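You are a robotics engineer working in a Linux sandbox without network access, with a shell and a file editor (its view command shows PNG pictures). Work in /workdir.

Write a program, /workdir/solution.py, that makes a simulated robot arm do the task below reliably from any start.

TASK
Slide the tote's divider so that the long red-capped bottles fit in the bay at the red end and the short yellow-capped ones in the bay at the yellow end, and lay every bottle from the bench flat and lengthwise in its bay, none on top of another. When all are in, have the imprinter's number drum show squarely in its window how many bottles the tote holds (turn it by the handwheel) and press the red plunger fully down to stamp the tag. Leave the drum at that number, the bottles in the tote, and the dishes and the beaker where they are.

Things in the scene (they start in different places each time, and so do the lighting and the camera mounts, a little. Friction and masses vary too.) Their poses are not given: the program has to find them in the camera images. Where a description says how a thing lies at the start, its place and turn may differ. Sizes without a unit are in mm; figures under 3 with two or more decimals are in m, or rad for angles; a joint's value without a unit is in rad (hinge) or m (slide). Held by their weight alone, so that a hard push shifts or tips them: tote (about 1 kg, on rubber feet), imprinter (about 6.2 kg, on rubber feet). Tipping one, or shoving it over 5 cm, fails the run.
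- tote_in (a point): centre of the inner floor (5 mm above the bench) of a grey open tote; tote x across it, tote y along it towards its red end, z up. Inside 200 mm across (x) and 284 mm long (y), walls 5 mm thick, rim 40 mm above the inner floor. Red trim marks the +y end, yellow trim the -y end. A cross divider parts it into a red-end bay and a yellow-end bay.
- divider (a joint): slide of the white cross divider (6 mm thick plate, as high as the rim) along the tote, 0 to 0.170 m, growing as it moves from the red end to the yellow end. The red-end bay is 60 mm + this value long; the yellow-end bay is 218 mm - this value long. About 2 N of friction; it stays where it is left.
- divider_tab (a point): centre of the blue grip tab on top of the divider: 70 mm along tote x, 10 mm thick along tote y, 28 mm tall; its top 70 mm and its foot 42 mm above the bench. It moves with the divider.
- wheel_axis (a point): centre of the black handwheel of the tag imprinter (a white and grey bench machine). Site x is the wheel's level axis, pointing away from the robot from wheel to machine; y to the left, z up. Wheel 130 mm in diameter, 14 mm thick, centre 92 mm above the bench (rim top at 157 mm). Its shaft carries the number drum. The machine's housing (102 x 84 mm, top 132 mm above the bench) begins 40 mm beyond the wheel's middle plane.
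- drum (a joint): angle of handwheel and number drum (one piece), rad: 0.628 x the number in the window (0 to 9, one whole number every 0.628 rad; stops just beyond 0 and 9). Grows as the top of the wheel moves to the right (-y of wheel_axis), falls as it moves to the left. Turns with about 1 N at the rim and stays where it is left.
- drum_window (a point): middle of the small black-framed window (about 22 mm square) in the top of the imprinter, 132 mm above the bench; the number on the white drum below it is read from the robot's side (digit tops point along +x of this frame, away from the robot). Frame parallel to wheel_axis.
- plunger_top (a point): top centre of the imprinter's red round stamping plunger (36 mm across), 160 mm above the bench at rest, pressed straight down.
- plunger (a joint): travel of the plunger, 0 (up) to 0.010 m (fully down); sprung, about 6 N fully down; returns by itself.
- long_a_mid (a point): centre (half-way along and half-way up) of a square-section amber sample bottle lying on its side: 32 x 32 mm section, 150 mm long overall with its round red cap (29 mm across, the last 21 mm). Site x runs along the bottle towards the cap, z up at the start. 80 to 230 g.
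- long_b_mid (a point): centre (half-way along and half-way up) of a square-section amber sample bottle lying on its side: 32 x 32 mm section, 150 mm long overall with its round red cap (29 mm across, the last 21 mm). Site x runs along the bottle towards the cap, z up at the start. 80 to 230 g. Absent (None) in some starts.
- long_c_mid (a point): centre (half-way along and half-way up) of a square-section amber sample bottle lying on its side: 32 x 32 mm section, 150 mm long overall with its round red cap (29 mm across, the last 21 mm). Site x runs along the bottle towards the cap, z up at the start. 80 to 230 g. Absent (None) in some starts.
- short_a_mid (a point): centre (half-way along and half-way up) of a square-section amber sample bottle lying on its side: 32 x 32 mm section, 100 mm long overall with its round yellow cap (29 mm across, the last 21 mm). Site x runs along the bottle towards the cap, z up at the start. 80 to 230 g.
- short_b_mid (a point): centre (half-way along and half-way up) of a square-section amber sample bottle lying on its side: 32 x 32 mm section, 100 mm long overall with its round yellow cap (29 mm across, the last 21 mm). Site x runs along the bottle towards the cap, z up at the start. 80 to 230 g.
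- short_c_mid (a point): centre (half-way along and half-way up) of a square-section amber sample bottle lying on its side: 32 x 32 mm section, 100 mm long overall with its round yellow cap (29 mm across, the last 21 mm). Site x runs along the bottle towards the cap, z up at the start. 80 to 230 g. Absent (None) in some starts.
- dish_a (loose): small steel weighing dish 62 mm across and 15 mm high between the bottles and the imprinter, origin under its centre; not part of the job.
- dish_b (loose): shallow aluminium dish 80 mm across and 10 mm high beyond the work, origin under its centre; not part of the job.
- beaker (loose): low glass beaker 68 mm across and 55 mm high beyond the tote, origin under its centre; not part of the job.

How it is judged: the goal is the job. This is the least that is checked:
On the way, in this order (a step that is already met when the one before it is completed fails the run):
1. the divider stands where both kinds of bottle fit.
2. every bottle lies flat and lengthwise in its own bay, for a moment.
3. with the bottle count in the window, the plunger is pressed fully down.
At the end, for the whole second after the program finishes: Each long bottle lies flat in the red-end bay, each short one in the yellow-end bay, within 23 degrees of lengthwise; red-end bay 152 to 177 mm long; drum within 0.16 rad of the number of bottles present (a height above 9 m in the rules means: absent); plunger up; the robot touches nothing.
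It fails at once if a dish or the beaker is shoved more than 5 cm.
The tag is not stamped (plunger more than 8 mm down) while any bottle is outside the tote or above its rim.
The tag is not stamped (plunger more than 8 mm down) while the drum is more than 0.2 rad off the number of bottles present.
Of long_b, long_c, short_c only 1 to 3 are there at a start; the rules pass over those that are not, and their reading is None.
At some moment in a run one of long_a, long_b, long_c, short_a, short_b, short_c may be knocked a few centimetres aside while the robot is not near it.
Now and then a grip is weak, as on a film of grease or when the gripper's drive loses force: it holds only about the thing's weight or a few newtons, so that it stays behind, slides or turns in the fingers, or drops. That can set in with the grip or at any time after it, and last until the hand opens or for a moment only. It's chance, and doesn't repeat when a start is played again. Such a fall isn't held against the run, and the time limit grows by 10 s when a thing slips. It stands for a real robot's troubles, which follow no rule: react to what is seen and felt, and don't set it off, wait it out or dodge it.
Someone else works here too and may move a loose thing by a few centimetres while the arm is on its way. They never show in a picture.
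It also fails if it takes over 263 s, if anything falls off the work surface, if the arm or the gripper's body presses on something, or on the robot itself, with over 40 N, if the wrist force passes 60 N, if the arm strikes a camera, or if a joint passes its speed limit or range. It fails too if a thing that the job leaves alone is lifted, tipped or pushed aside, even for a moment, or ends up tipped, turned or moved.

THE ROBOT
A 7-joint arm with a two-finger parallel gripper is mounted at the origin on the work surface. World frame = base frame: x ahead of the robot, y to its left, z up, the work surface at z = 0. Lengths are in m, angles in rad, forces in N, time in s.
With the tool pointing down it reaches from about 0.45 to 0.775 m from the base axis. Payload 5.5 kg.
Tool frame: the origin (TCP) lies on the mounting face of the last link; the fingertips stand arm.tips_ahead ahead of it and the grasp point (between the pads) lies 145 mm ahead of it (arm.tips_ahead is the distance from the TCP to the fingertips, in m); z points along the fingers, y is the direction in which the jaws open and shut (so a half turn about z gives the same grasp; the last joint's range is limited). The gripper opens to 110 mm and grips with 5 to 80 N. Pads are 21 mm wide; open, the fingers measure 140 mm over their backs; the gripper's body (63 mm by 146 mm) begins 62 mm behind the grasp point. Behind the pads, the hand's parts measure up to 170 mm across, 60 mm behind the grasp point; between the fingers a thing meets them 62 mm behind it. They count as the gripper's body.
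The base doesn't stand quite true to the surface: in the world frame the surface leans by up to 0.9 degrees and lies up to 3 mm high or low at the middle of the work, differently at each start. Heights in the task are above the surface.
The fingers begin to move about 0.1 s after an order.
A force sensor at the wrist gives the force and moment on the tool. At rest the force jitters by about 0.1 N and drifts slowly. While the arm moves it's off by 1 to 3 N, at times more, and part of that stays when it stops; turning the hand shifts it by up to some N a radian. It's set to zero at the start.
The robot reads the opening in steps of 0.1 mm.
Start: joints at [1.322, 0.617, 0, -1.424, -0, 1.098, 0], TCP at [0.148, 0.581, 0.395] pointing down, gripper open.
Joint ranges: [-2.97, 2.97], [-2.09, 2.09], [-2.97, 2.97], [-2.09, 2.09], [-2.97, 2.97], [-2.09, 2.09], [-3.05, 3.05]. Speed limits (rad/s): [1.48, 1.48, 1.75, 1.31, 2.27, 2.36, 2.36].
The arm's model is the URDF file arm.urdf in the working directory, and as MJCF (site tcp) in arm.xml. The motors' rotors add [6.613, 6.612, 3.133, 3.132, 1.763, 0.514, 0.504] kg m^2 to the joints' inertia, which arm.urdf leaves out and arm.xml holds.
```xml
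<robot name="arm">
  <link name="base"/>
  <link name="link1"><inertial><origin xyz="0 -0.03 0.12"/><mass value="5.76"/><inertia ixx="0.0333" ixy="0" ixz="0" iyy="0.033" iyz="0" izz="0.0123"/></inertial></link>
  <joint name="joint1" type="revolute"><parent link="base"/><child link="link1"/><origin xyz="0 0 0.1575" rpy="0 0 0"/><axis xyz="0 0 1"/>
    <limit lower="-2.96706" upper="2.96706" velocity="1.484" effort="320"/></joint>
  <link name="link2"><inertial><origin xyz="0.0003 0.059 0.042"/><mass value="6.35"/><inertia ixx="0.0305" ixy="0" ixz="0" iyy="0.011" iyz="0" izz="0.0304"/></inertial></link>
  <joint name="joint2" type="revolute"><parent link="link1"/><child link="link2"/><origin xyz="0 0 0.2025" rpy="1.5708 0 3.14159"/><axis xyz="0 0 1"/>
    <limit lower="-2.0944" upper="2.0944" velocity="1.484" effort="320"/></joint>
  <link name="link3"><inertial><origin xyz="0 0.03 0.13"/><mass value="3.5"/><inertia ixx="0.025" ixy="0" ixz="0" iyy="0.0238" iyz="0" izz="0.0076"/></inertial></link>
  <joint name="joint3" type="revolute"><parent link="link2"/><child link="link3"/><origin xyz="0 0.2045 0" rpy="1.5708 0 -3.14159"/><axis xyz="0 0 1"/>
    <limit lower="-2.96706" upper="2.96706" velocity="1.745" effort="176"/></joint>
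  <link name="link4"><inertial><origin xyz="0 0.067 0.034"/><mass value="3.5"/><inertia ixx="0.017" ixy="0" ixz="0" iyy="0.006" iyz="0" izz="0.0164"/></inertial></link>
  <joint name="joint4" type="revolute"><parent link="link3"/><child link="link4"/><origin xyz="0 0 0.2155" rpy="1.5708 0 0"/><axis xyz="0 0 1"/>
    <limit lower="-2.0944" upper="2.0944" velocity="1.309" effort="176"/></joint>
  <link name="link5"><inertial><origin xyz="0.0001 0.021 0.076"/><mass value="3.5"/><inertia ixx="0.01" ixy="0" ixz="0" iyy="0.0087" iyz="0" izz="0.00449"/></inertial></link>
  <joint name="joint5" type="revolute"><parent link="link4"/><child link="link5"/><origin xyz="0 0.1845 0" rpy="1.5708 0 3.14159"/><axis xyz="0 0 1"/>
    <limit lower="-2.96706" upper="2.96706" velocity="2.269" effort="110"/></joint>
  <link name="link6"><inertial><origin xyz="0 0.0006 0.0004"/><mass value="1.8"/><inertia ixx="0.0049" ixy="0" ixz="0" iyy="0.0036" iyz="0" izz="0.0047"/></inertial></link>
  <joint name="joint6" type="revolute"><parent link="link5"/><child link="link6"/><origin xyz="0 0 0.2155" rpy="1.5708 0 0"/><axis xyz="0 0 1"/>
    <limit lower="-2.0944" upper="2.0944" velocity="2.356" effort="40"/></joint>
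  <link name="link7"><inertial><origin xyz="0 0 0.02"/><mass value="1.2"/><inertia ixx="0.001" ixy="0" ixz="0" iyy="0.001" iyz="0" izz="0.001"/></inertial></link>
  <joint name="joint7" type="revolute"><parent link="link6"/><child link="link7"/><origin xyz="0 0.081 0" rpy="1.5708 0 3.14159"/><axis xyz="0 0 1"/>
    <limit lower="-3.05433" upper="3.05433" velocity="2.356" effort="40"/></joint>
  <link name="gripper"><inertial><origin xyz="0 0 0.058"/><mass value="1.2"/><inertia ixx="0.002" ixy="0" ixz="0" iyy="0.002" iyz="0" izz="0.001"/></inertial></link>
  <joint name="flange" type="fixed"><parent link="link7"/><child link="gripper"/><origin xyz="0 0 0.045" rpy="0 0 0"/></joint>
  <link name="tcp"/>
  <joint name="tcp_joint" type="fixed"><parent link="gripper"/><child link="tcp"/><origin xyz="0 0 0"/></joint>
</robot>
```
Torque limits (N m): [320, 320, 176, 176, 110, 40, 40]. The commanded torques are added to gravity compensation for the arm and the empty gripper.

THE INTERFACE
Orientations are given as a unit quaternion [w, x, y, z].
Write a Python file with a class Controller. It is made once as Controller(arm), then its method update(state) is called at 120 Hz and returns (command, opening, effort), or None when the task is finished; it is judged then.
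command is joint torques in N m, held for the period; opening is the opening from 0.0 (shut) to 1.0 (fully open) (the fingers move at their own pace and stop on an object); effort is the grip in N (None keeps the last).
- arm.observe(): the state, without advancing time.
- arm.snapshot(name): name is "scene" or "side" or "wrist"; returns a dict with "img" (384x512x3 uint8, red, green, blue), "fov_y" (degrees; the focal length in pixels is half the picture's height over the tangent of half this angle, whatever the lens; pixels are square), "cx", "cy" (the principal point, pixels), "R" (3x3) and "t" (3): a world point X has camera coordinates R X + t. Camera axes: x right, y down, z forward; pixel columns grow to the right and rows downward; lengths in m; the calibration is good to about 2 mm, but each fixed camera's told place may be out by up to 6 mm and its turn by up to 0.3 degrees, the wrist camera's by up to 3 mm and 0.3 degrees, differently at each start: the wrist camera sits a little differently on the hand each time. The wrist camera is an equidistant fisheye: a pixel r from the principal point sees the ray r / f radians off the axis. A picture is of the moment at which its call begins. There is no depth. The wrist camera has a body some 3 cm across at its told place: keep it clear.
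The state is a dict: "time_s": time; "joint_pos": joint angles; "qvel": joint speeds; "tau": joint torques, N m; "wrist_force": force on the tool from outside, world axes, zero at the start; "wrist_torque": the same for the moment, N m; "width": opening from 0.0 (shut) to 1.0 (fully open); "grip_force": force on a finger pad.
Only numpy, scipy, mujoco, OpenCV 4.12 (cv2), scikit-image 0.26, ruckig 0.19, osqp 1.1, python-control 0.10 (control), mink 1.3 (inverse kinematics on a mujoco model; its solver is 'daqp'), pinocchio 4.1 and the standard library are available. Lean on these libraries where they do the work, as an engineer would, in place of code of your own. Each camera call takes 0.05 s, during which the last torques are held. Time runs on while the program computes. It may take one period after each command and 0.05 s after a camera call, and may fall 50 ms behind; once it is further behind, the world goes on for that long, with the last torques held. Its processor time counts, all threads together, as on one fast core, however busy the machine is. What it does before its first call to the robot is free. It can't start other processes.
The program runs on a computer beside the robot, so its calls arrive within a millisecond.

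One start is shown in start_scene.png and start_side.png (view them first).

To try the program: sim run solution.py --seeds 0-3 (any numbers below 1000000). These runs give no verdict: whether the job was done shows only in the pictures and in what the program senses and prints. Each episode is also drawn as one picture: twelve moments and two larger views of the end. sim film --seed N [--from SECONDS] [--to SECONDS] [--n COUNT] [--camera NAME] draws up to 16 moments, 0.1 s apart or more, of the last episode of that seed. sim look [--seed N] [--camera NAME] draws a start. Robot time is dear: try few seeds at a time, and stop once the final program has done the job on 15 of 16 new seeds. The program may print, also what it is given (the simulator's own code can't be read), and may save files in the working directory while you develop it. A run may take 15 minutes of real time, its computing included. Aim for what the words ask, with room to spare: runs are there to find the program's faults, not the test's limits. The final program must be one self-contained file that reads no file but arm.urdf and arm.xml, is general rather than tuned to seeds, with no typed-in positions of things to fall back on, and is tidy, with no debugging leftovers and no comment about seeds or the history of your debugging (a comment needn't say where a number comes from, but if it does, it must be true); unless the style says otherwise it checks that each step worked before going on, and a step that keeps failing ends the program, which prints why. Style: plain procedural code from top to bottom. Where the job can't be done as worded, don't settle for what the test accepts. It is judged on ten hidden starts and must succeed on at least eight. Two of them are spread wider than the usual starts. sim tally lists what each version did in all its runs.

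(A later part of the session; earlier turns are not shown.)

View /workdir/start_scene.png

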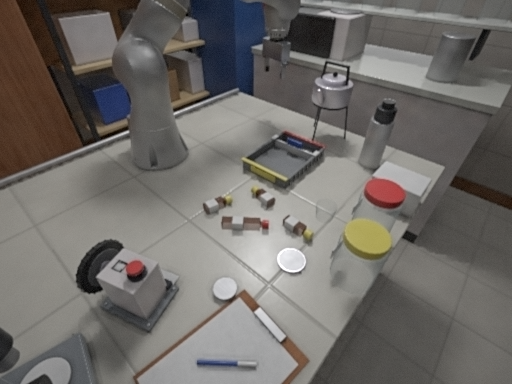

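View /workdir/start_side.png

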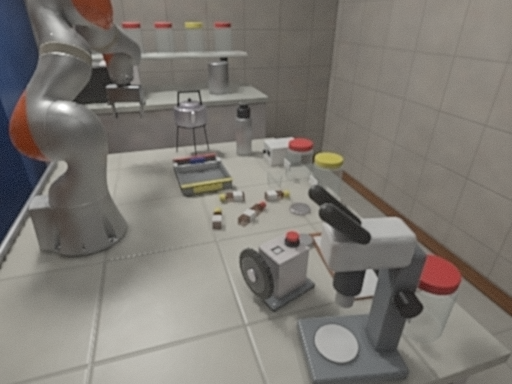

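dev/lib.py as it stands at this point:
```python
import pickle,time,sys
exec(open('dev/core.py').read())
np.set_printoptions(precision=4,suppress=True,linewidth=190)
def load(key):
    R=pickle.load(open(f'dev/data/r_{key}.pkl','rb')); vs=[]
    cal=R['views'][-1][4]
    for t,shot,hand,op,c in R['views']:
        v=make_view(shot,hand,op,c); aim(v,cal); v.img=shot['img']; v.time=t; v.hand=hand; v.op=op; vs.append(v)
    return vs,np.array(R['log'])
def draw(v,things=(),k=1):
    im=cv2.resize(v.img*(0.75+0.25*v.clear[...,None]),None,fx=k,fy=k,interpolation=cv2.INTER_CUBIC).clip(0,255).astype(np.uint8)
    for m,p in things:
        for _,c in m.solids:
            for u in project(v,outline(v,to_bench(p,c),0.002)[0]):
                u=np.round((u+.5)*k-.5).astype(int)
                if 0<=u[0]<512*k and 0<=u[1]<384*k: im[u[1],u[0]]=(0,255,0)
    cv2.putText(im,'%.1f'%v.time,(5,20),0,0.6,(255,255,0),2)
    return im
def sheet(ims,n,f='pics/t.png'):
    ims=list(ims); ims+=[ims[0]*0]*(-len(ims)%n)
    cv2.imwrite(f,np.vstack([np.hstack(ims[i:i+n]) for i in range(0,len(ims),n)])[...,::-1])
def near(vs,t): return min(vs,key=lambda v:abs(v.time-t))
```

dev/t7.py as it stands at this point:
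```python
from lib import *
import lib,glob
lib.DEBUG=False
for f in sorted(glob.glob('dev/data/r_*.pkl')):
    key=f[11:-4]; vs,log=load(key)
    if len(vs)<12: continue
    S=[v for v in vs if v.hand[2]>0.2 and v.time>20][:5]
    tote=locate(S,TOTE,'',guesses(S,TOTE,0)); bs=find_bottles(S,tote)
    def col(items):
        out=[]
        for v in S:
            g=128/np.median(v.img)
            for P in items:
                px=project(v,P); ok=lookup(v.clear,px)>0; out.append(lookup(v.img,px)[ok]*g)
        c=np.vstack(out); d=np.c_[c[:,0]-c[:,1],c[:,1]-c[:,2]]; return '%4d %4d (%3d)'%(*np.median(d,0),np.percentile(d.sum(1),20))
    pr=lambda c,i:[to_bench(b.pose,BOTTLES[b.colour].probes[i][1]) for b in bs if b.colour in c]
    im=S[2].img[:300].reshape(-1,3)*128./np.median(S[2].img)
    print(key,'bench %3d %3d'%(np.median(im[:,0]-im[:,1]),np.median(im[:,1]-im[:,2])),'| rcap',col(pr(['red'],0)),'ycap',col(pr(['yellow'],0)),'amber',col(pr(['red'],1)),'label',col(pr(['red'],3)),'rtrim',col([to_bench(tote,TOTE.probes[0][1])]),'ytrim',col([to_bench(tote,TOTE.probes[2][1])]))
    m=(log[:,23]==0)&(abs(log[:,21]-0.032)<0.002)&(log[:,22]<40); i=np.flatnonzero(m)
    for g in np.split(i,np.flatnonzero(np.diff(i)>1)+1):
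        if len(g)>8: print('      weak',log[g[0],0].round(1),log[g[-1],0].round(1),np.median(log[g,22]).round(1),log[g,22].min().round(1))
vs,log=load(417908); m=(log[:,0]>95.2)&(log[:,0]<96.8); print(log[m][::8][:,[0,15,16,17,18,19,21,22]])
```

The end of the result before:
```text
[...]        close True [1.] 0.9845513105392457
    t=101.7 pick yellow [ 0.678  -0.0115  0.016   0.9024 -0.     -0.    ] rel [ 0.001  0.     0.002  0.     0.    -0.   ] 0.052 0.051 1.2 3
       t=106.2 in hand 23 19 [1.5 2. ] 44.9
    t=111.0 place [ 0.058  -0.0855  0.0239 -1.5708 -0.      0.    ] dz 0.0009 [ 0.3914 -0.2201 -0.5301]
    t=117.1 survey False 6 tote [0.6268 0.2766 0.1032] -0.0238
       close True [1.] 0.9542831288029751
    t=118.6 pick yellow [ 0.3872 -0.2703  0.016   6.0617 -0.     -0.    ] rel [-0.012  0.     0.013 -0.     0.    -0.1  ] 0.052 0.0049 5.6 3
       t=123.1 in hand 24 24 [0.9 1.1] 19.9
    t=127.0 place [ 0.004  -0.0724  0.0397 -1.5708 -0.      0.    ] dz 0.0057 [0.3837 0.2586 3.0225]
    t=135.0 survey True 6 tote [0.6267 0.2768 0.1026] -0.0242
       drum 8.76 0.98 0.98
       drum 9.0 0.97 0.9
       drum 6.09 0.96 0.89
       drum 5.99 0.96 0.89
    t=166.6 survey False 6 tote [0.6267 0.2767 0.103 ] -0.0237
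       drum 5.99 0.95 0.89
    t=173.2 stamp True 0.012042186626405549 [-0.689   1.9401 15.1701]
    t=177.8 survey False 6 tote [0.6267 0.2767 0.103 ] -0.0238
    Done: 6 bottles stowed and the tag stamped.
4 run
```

```bash
cd /workdir; cat > dev/t8.py <<'E'
from lib import *
import lib,glob
lib.DEBUG=False
D=[]
for f in sorted(glob.glob('dev/data/r_*.pkl')):
    key=f[11:-4]; vs,log=load(key)
    if len(vs)<12: continue
    imp=locate(vs[2:5],IMPRINTER,'',guesses(vs[2:5],IMPRINTER,0))
    for v in vs:
        if np.linalg.norm(v.hand[:3]-vs[4].hand[:3])<0.02:
            p=fit([v],IMPRINTER,imp,ON_BENCH)[0]
            D.append((key,SimpleNamespace(R=v.R,t=v.t,focal=v.focal,centre=v.centre,contrast={'dark':v.contrast['dark']},img=v.img,time=v.time),p))
pickle.dump(D,open('dev/data/drums.pkl','wb'))
E
cat > dev/t9.py <<'E'
from lib import *
import lib
lib.DEBUG=False
D=pickle.load(open('dev/data/drums.pkl','rb')); ims=[]
for key,v,p in D:
    X,Y=np.meshgrid(np.linspace(0.015,-0.015,150),np.linspace(0.015,-0.015,150),indexing='ij')
    im=cv2.remap(v.img,project(v,to_bench(p,np.stack([X+0.068,Y,0*X+0.130],-1))).astype(np.float32),None,cv2.INTER_CUBIC)
    a,m=read_drum(v,p); im=np.pad(im,((16,0),(0,4),(0,0))); cv2.putText(im,'%.2f m%.2f'%(a/DRUM_STEP,m),(2,13),0,0.5,(255,255,0),1); ims.append(im)
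sheet(ims,12)
E
python dev/t8.py; python dev/t9.py
```

View /workdir/pics/t.png

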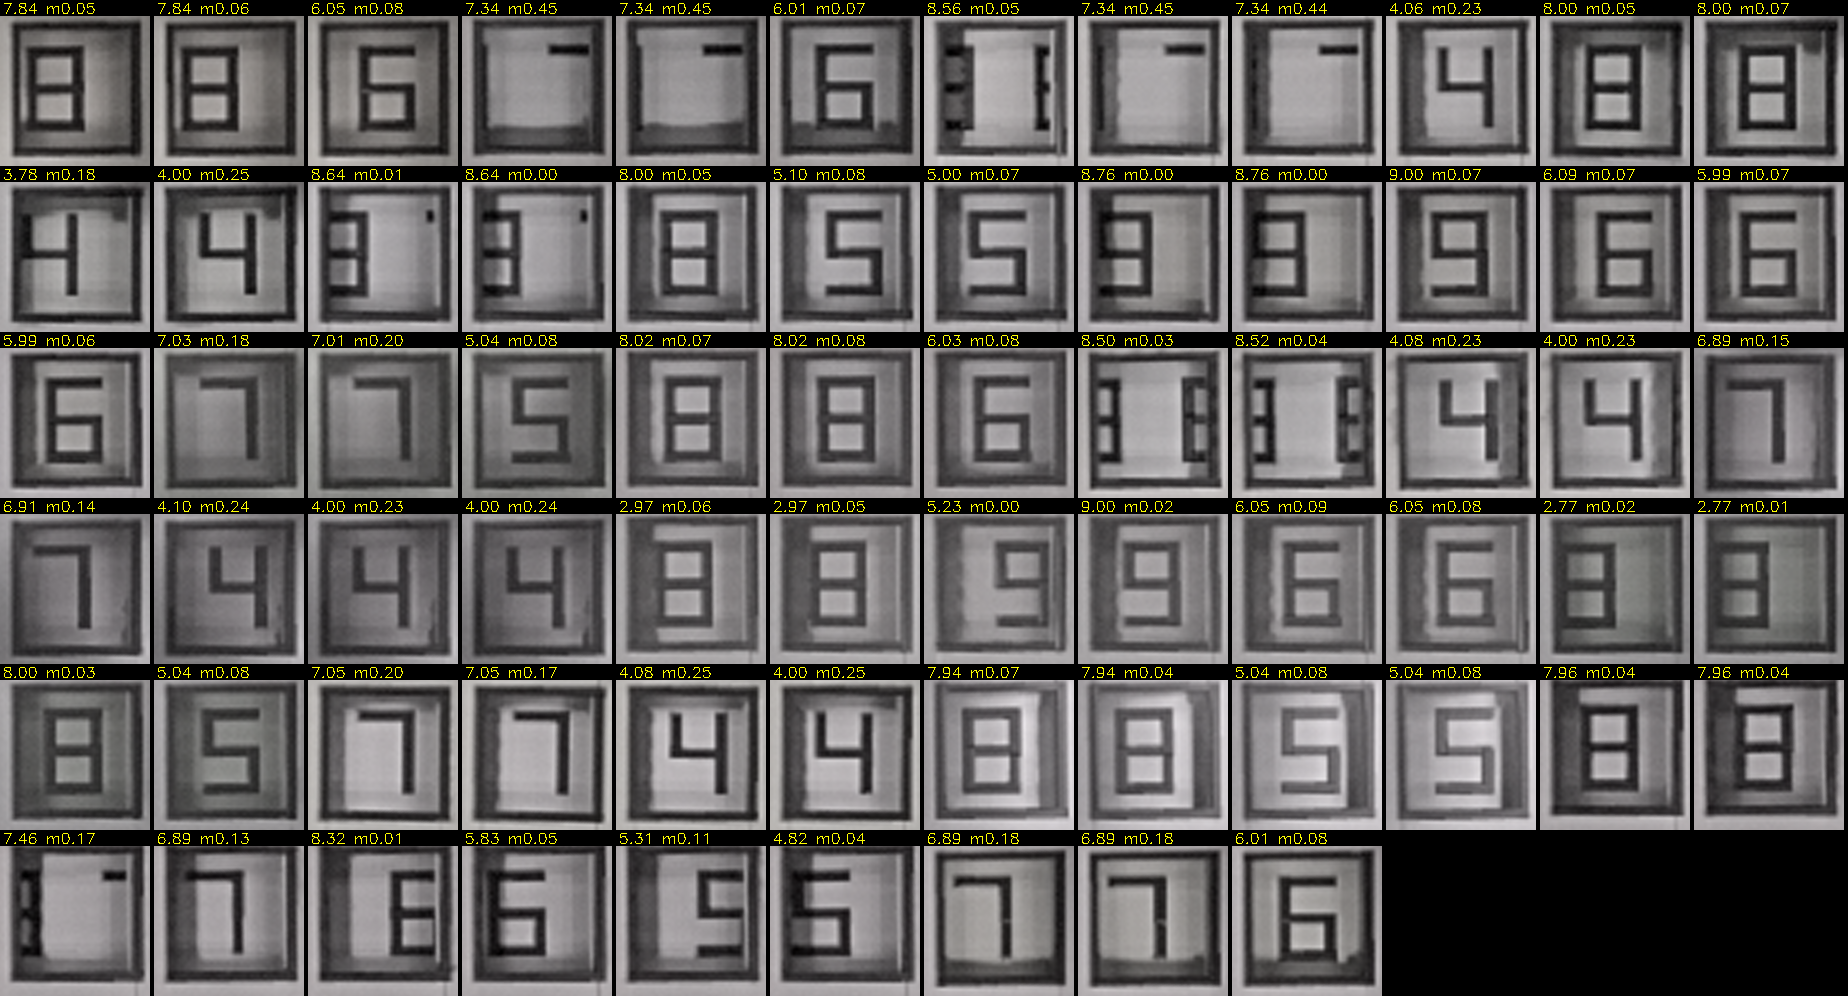

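```bash
cd /workdir; cat > dev/t10.py <<'E'
from lib import *
from numpy.lib.stride_tricks import sliding_window_view
D=pickle.load(open('dev/data/drums.pkl','rb'))
def centred(a): 
    a=a-a.mean(-1,keepdims=True); a=a-a.mean(-2,keepdims=True); return a/(np.linalg.norm(a,axis=(-2,-1),keepdims=True)+1e-6)
def both(view,imprinter):
    step, half = 0.0125, 19
    along, angles = np.arange(-22, 23) * 0.0005, np.arange(-half - 3, half + 4) * step
    x, angle = np.meshgrid(along, angles, indexing="ij")
    surface = np.dstack([WINDOW[0] + x, DRUM_RADIUS * np.sin(angle), AXLE_HEIGHT + DRUM_RADIUS * np.cos(angle)])
    patch = cv2.remap(-view.contrast["dark"], project(view, to_bench(imprinter, surface)).astype(np.float32), None, cv2.INTER_LINEAR)
    paper = cv2.morphologyEx(patch, cv2.MORPH_CLOSE, np.ones((9, 9), np.uint8))
    d=1 - patch / paper
    ink = ramp(d/np.percentile(d,98), 0.15, 0.6)[3:-3, 3:-3]
    sa = np.arange(-0.15 - half * step, 9 * DRUM_STEP + 0.15 + half * step, step)
    strip=digit_strip(along, sa)
    s1 = cv2.matchTemplate(strip, ink, cv2.TM_CCOEFF_NORMED).max(axis=0)
    L=-np.log(patch[2:-2,3:-3]); W=sliding_window_view(strip,L.shape)
    s2=(centred(W)*centred(L)).sum((-1,-2)).max(0)
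    return sa[half:-half],s1,s2
for k,(key,v,p) in enumerate(D):
    r,s1,s2=both(v,p); o=[]
    for s in (s1,s2,(s1+s2)/2):
        b=r[s.argmax()]; o.append('%5.2f %.2f m%.2f'%(b/DRUM_STEP,s.max(),s.max()-s[abs(r-b)>0.2].max()))
    print(k,key,' | '.join(o))
E
python dev/t10.py
```

```text
0 370903  7.84 0.96 m0.05 |  7.84 0.88 m0.07 |  7.84 0.92 m0.06
1 370903  7.84 0.97 m0.06 |  7.84 0.88 m0.09 |  7.84 0.92 m0.07
2 370903  6.05 0.97 m0.08 |  6.05 0.89 m0.09 |  6.05 0.93 m0.09
3 381550  7.34 1.00 m0.45 |  7.36 0.88 m0.35 |  7.34 0.94 m0.45
4 381550  7.34 0.99 m0.45 |  7.36 0.89 m0.32 |  7.34 0.94 m0.43
5 381550  6.01 0.93 m0.07 |  6.01 0.87 m0.09 |  6.01 0.90 m0.09
6 399466  8.56 0.76 m0.05 |  8.56 0.86 m0.12 |  8.56 0.81 m0.12
7 412374  7.34 0.99 m0.45 |  7.36 0.90 m0.38 |  7.34 0.94 m0.46
8 412374  7.34 0.98 m0.45 |  7.36 0.89 m0.38 |  7.34 0.93 m0.45
9 412374  4.06 0.96 m0.23 |  4.06 0.87 m0.25 |  4.06 0.91 m0.24
10 412898  8.00 0.93 m0.05 |  7.98 0.86 m0.10 |  8.00 0.90 m0.08
11 412898  8.00 0.94 m0.07 |  8.00 0.87 m0.13 |  8.00 0.90 m0.10
12 412898  3.78 0.96 m0.17 |  3.78 0.86 m0.27 |  3.78 0.91 m0.25
13 412898  4.00 0.95 m0.25 |  4.00 0.87 m0.28 |  4.00 0.91 m0.26
14 414446  8.64 0.99 m0.01 |  8.64 0.93 m0.00 |  8.64 0.96 m0.00
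15 414446  8.64 0.96 m0.00 |  8.64 0.89 m0.00 |  8.64 0.92 m0.01
16 414446  8.00 0.94 m0.05 |  8.00 0.88 m0.11 |  8.00 0.91 m0.09
17 414446  5.10 0.94 m0.08 |  5.10 0.89 m0.13 |  5.10 0.92 m0.11
18 414446  5.00 0.93 m0.07 |  5.00 0.89 m0.14 |  5.00 0.91 m0.11
19 416288  8.76 0.98 m0.00 |  2.77 0.91 m0.00 |  8.76 0.94 m0.00
20 416288  8.76 0.98 m0.00 |  8.76 0.90 m0.00 |  8.76 0.94 m0.00
21 416288  9.00 0.97 m0.07 |  9.00 0.89 m0.11 |  9.00 0.93 m0.09
22 416288  6.09 0.96 m0.07 |  6.09 0.90 m0.10 |  6.09 0.93 m0.09
23 416288  5.99 0.95 m0.06 |  6.01 0.89 m0.09 |  6.01 0.92 m0.08
24 416288  5.99 0.95 m0.06 |  6.01 0.90 m0.10 |  6.01 0.93 m0.09
25 417908  7.03 0.97 m0.20 |  7.01 0.88 m0.29 |  7.03 0.93 m0.24
26 417908  7.01 0.97 m0.20 |  7.01 0.90 m0.32 |  7.01 0.93 m0.26
27 417908  5.04 0.96 m0.08 |  5.04 0.92 m0.11 |  5.04 0.94 m0.09
28 418140  8.02 0.95 m0.07 |  8.02 0.90 m0.12 |  8.02 0.92 m0.10
29 418140  8.02 0.94 m0.08 |  8.02 0.91 m0.14 |  8.02 0.93 m0.11
30 418140  6.03 0.95 m0.08 |  6.03 0.91 m0.12 |  6.03 0.93 m0.10
31 418975  8.50 0.92 m0.03 |  8.52 0.82 m0.12 |  8.50 0.86 m0.07
32 418975  8.52 0.88 m0.04 |  8.52 0.81 m0.13 |  8.52 0.84 m0.08
33 418975  4.08 0.91 m0.24 |  4.08 0.89 m0.25 |  4.08 0.90 m0.24
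34 418975  4.00 0.96 m0.23 |  4.00 0.87 m0.23 |  4.00 0.91 m0.23
35 427541  6.91 0.95 m0.15 |  6.91 0.90 m0.26 |  6.91 0.92 m0.21
36 427541  6.91 0.95 m0.15 |  6.91 0.80 m0.15 |  6.91 0.87 m0.15
37 427541  4.10 0.94 m0.24 |  4.10 0.85 m0.23 |  4.10 0.89 m0.24
38 427541  4.00 0.96 m0.24 |  4.00 0.86 m0.24 |  4.00 0.91 m0.24
39 427541  4.00 0.96 m0.24 |  4.00 0.87 m0.26 |  4.00 0.91 m0.25
40 430428  2.97 0.95 m0.04 |  7.94 0.91 m0.11 |  7.96 0.88 m0.01
41 430428  2.97 0.93 m0.03 |  7.94 0.91 m0.12 |  7.96 0.88 m0.03
42 430428  9.24 0.97 m0.00 |  9.24 0.93 m0.01 |  9.24 0.95 m0.01
43 430428  9.00 0.96 m0.03 |  9.00 0.93 m0.12 |  9.00 0.94 m0.09
44 430428  6.05 0.96 m0.09 |  6.05 0.92 m0.12 |  6.05 0.94 m0.10
45 430428  6.05 0.96 m0.09 |  6.05 0.92 m0.11 |  6.05 0.94 m0.10
46 431775  2.77 0.97 m0.01 |  2.77 0.92 m0.00 |  2.77 0.94 m0.01
47 431775  2.77 0.95 m0.01 |  7.76 0.90 m0.01 |  2.77 0.92 m0.00
48 431775  8.00 0.91 m0.03 |  8.00 0.89 m0.12 |  8.00 0.90 m0.08
49 431775  5.04 0.95 m0.08 |  5.04 0.93 m0.13 |  5.04 0.94 m0.10
50 433227  7.05 0.99 m0.19 |  7.05 0.91 m0.31 |  7.05 0.95 m0.26
51 433227  7.05 0.97 m0.17 |  7.05 0.87 m0.30 |  7.05 0.92 m0.24
52 433227  4.08 0.94 m0.25 |  4.08 0.88 m0.26 |  4.08 0.91 m0.26
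53 433227  4.00 0.96 m0.25 |  4.00 0.87 m0.25 |  4.00 0.92 m0.25
54 435874  7.94 0.94 m0.08 |  7.94 0.91 m0.13 |  7.94 0.92 m0.11
55 435874  7.94 0.90 m0.05 |  7.94 0.89 m0.12 |  7.94 0.89 m0.09
56 435874  5.04 0.92 m0.08 |  5.04 0.92 m0.15 |  5.04 0.92 m0.12
57 435874  5.04 0.90 m0.08 |  5.04 0.91 m0.15 |  5.04 0.90 m0.12
58 437867  7.96 0.91 m0.03 |  7.96 0.80 m0.09 |  7.96 0.86 m0.07
59 437867  7.96 0.89 m0.03 |  7.96 0.79 m0.11 |  7.96 0.84 m0.07
60 437867  7.46 0.96 m0.17 |  7.48 0.75 m0.29 |  7.46 0.84 m0.22
61 437867  6.89 0.95 m0.14 |  6.91 0.75 m0.25 |  6.89 0.85 m0.19
62 437867  8.32 0.97 m0.01 |  8.32 0.79 m0.01 |  8.32 0.88 m0.01
63 437867  5.83 0.95 m0.05 |  5.83 0.81 m0.08 |  5.83 0.88 m0.07
64 437867  5.31 0.97 m0.11 |  5.31 0.81 m0.16 |  5.31 0.89 m0.15
65 437867  4.82 0.93 m0.04 |  4.80 0.82 m0.06 |  4.80 0.87 m0.05
66 441592  6.87 0.95 m0.18 |  6.87 0.85 m0.24 |  6.87 0.90 m0.21
67 441592  6.89 0.97 m0.18 |  6.89 0.86 m0.22 |  6.89 0.91 m0.20
68 441592  6.01 0.95 m0.08 |  6.01 0.89 m0.10 |  6.01 0.92 m0.09
```

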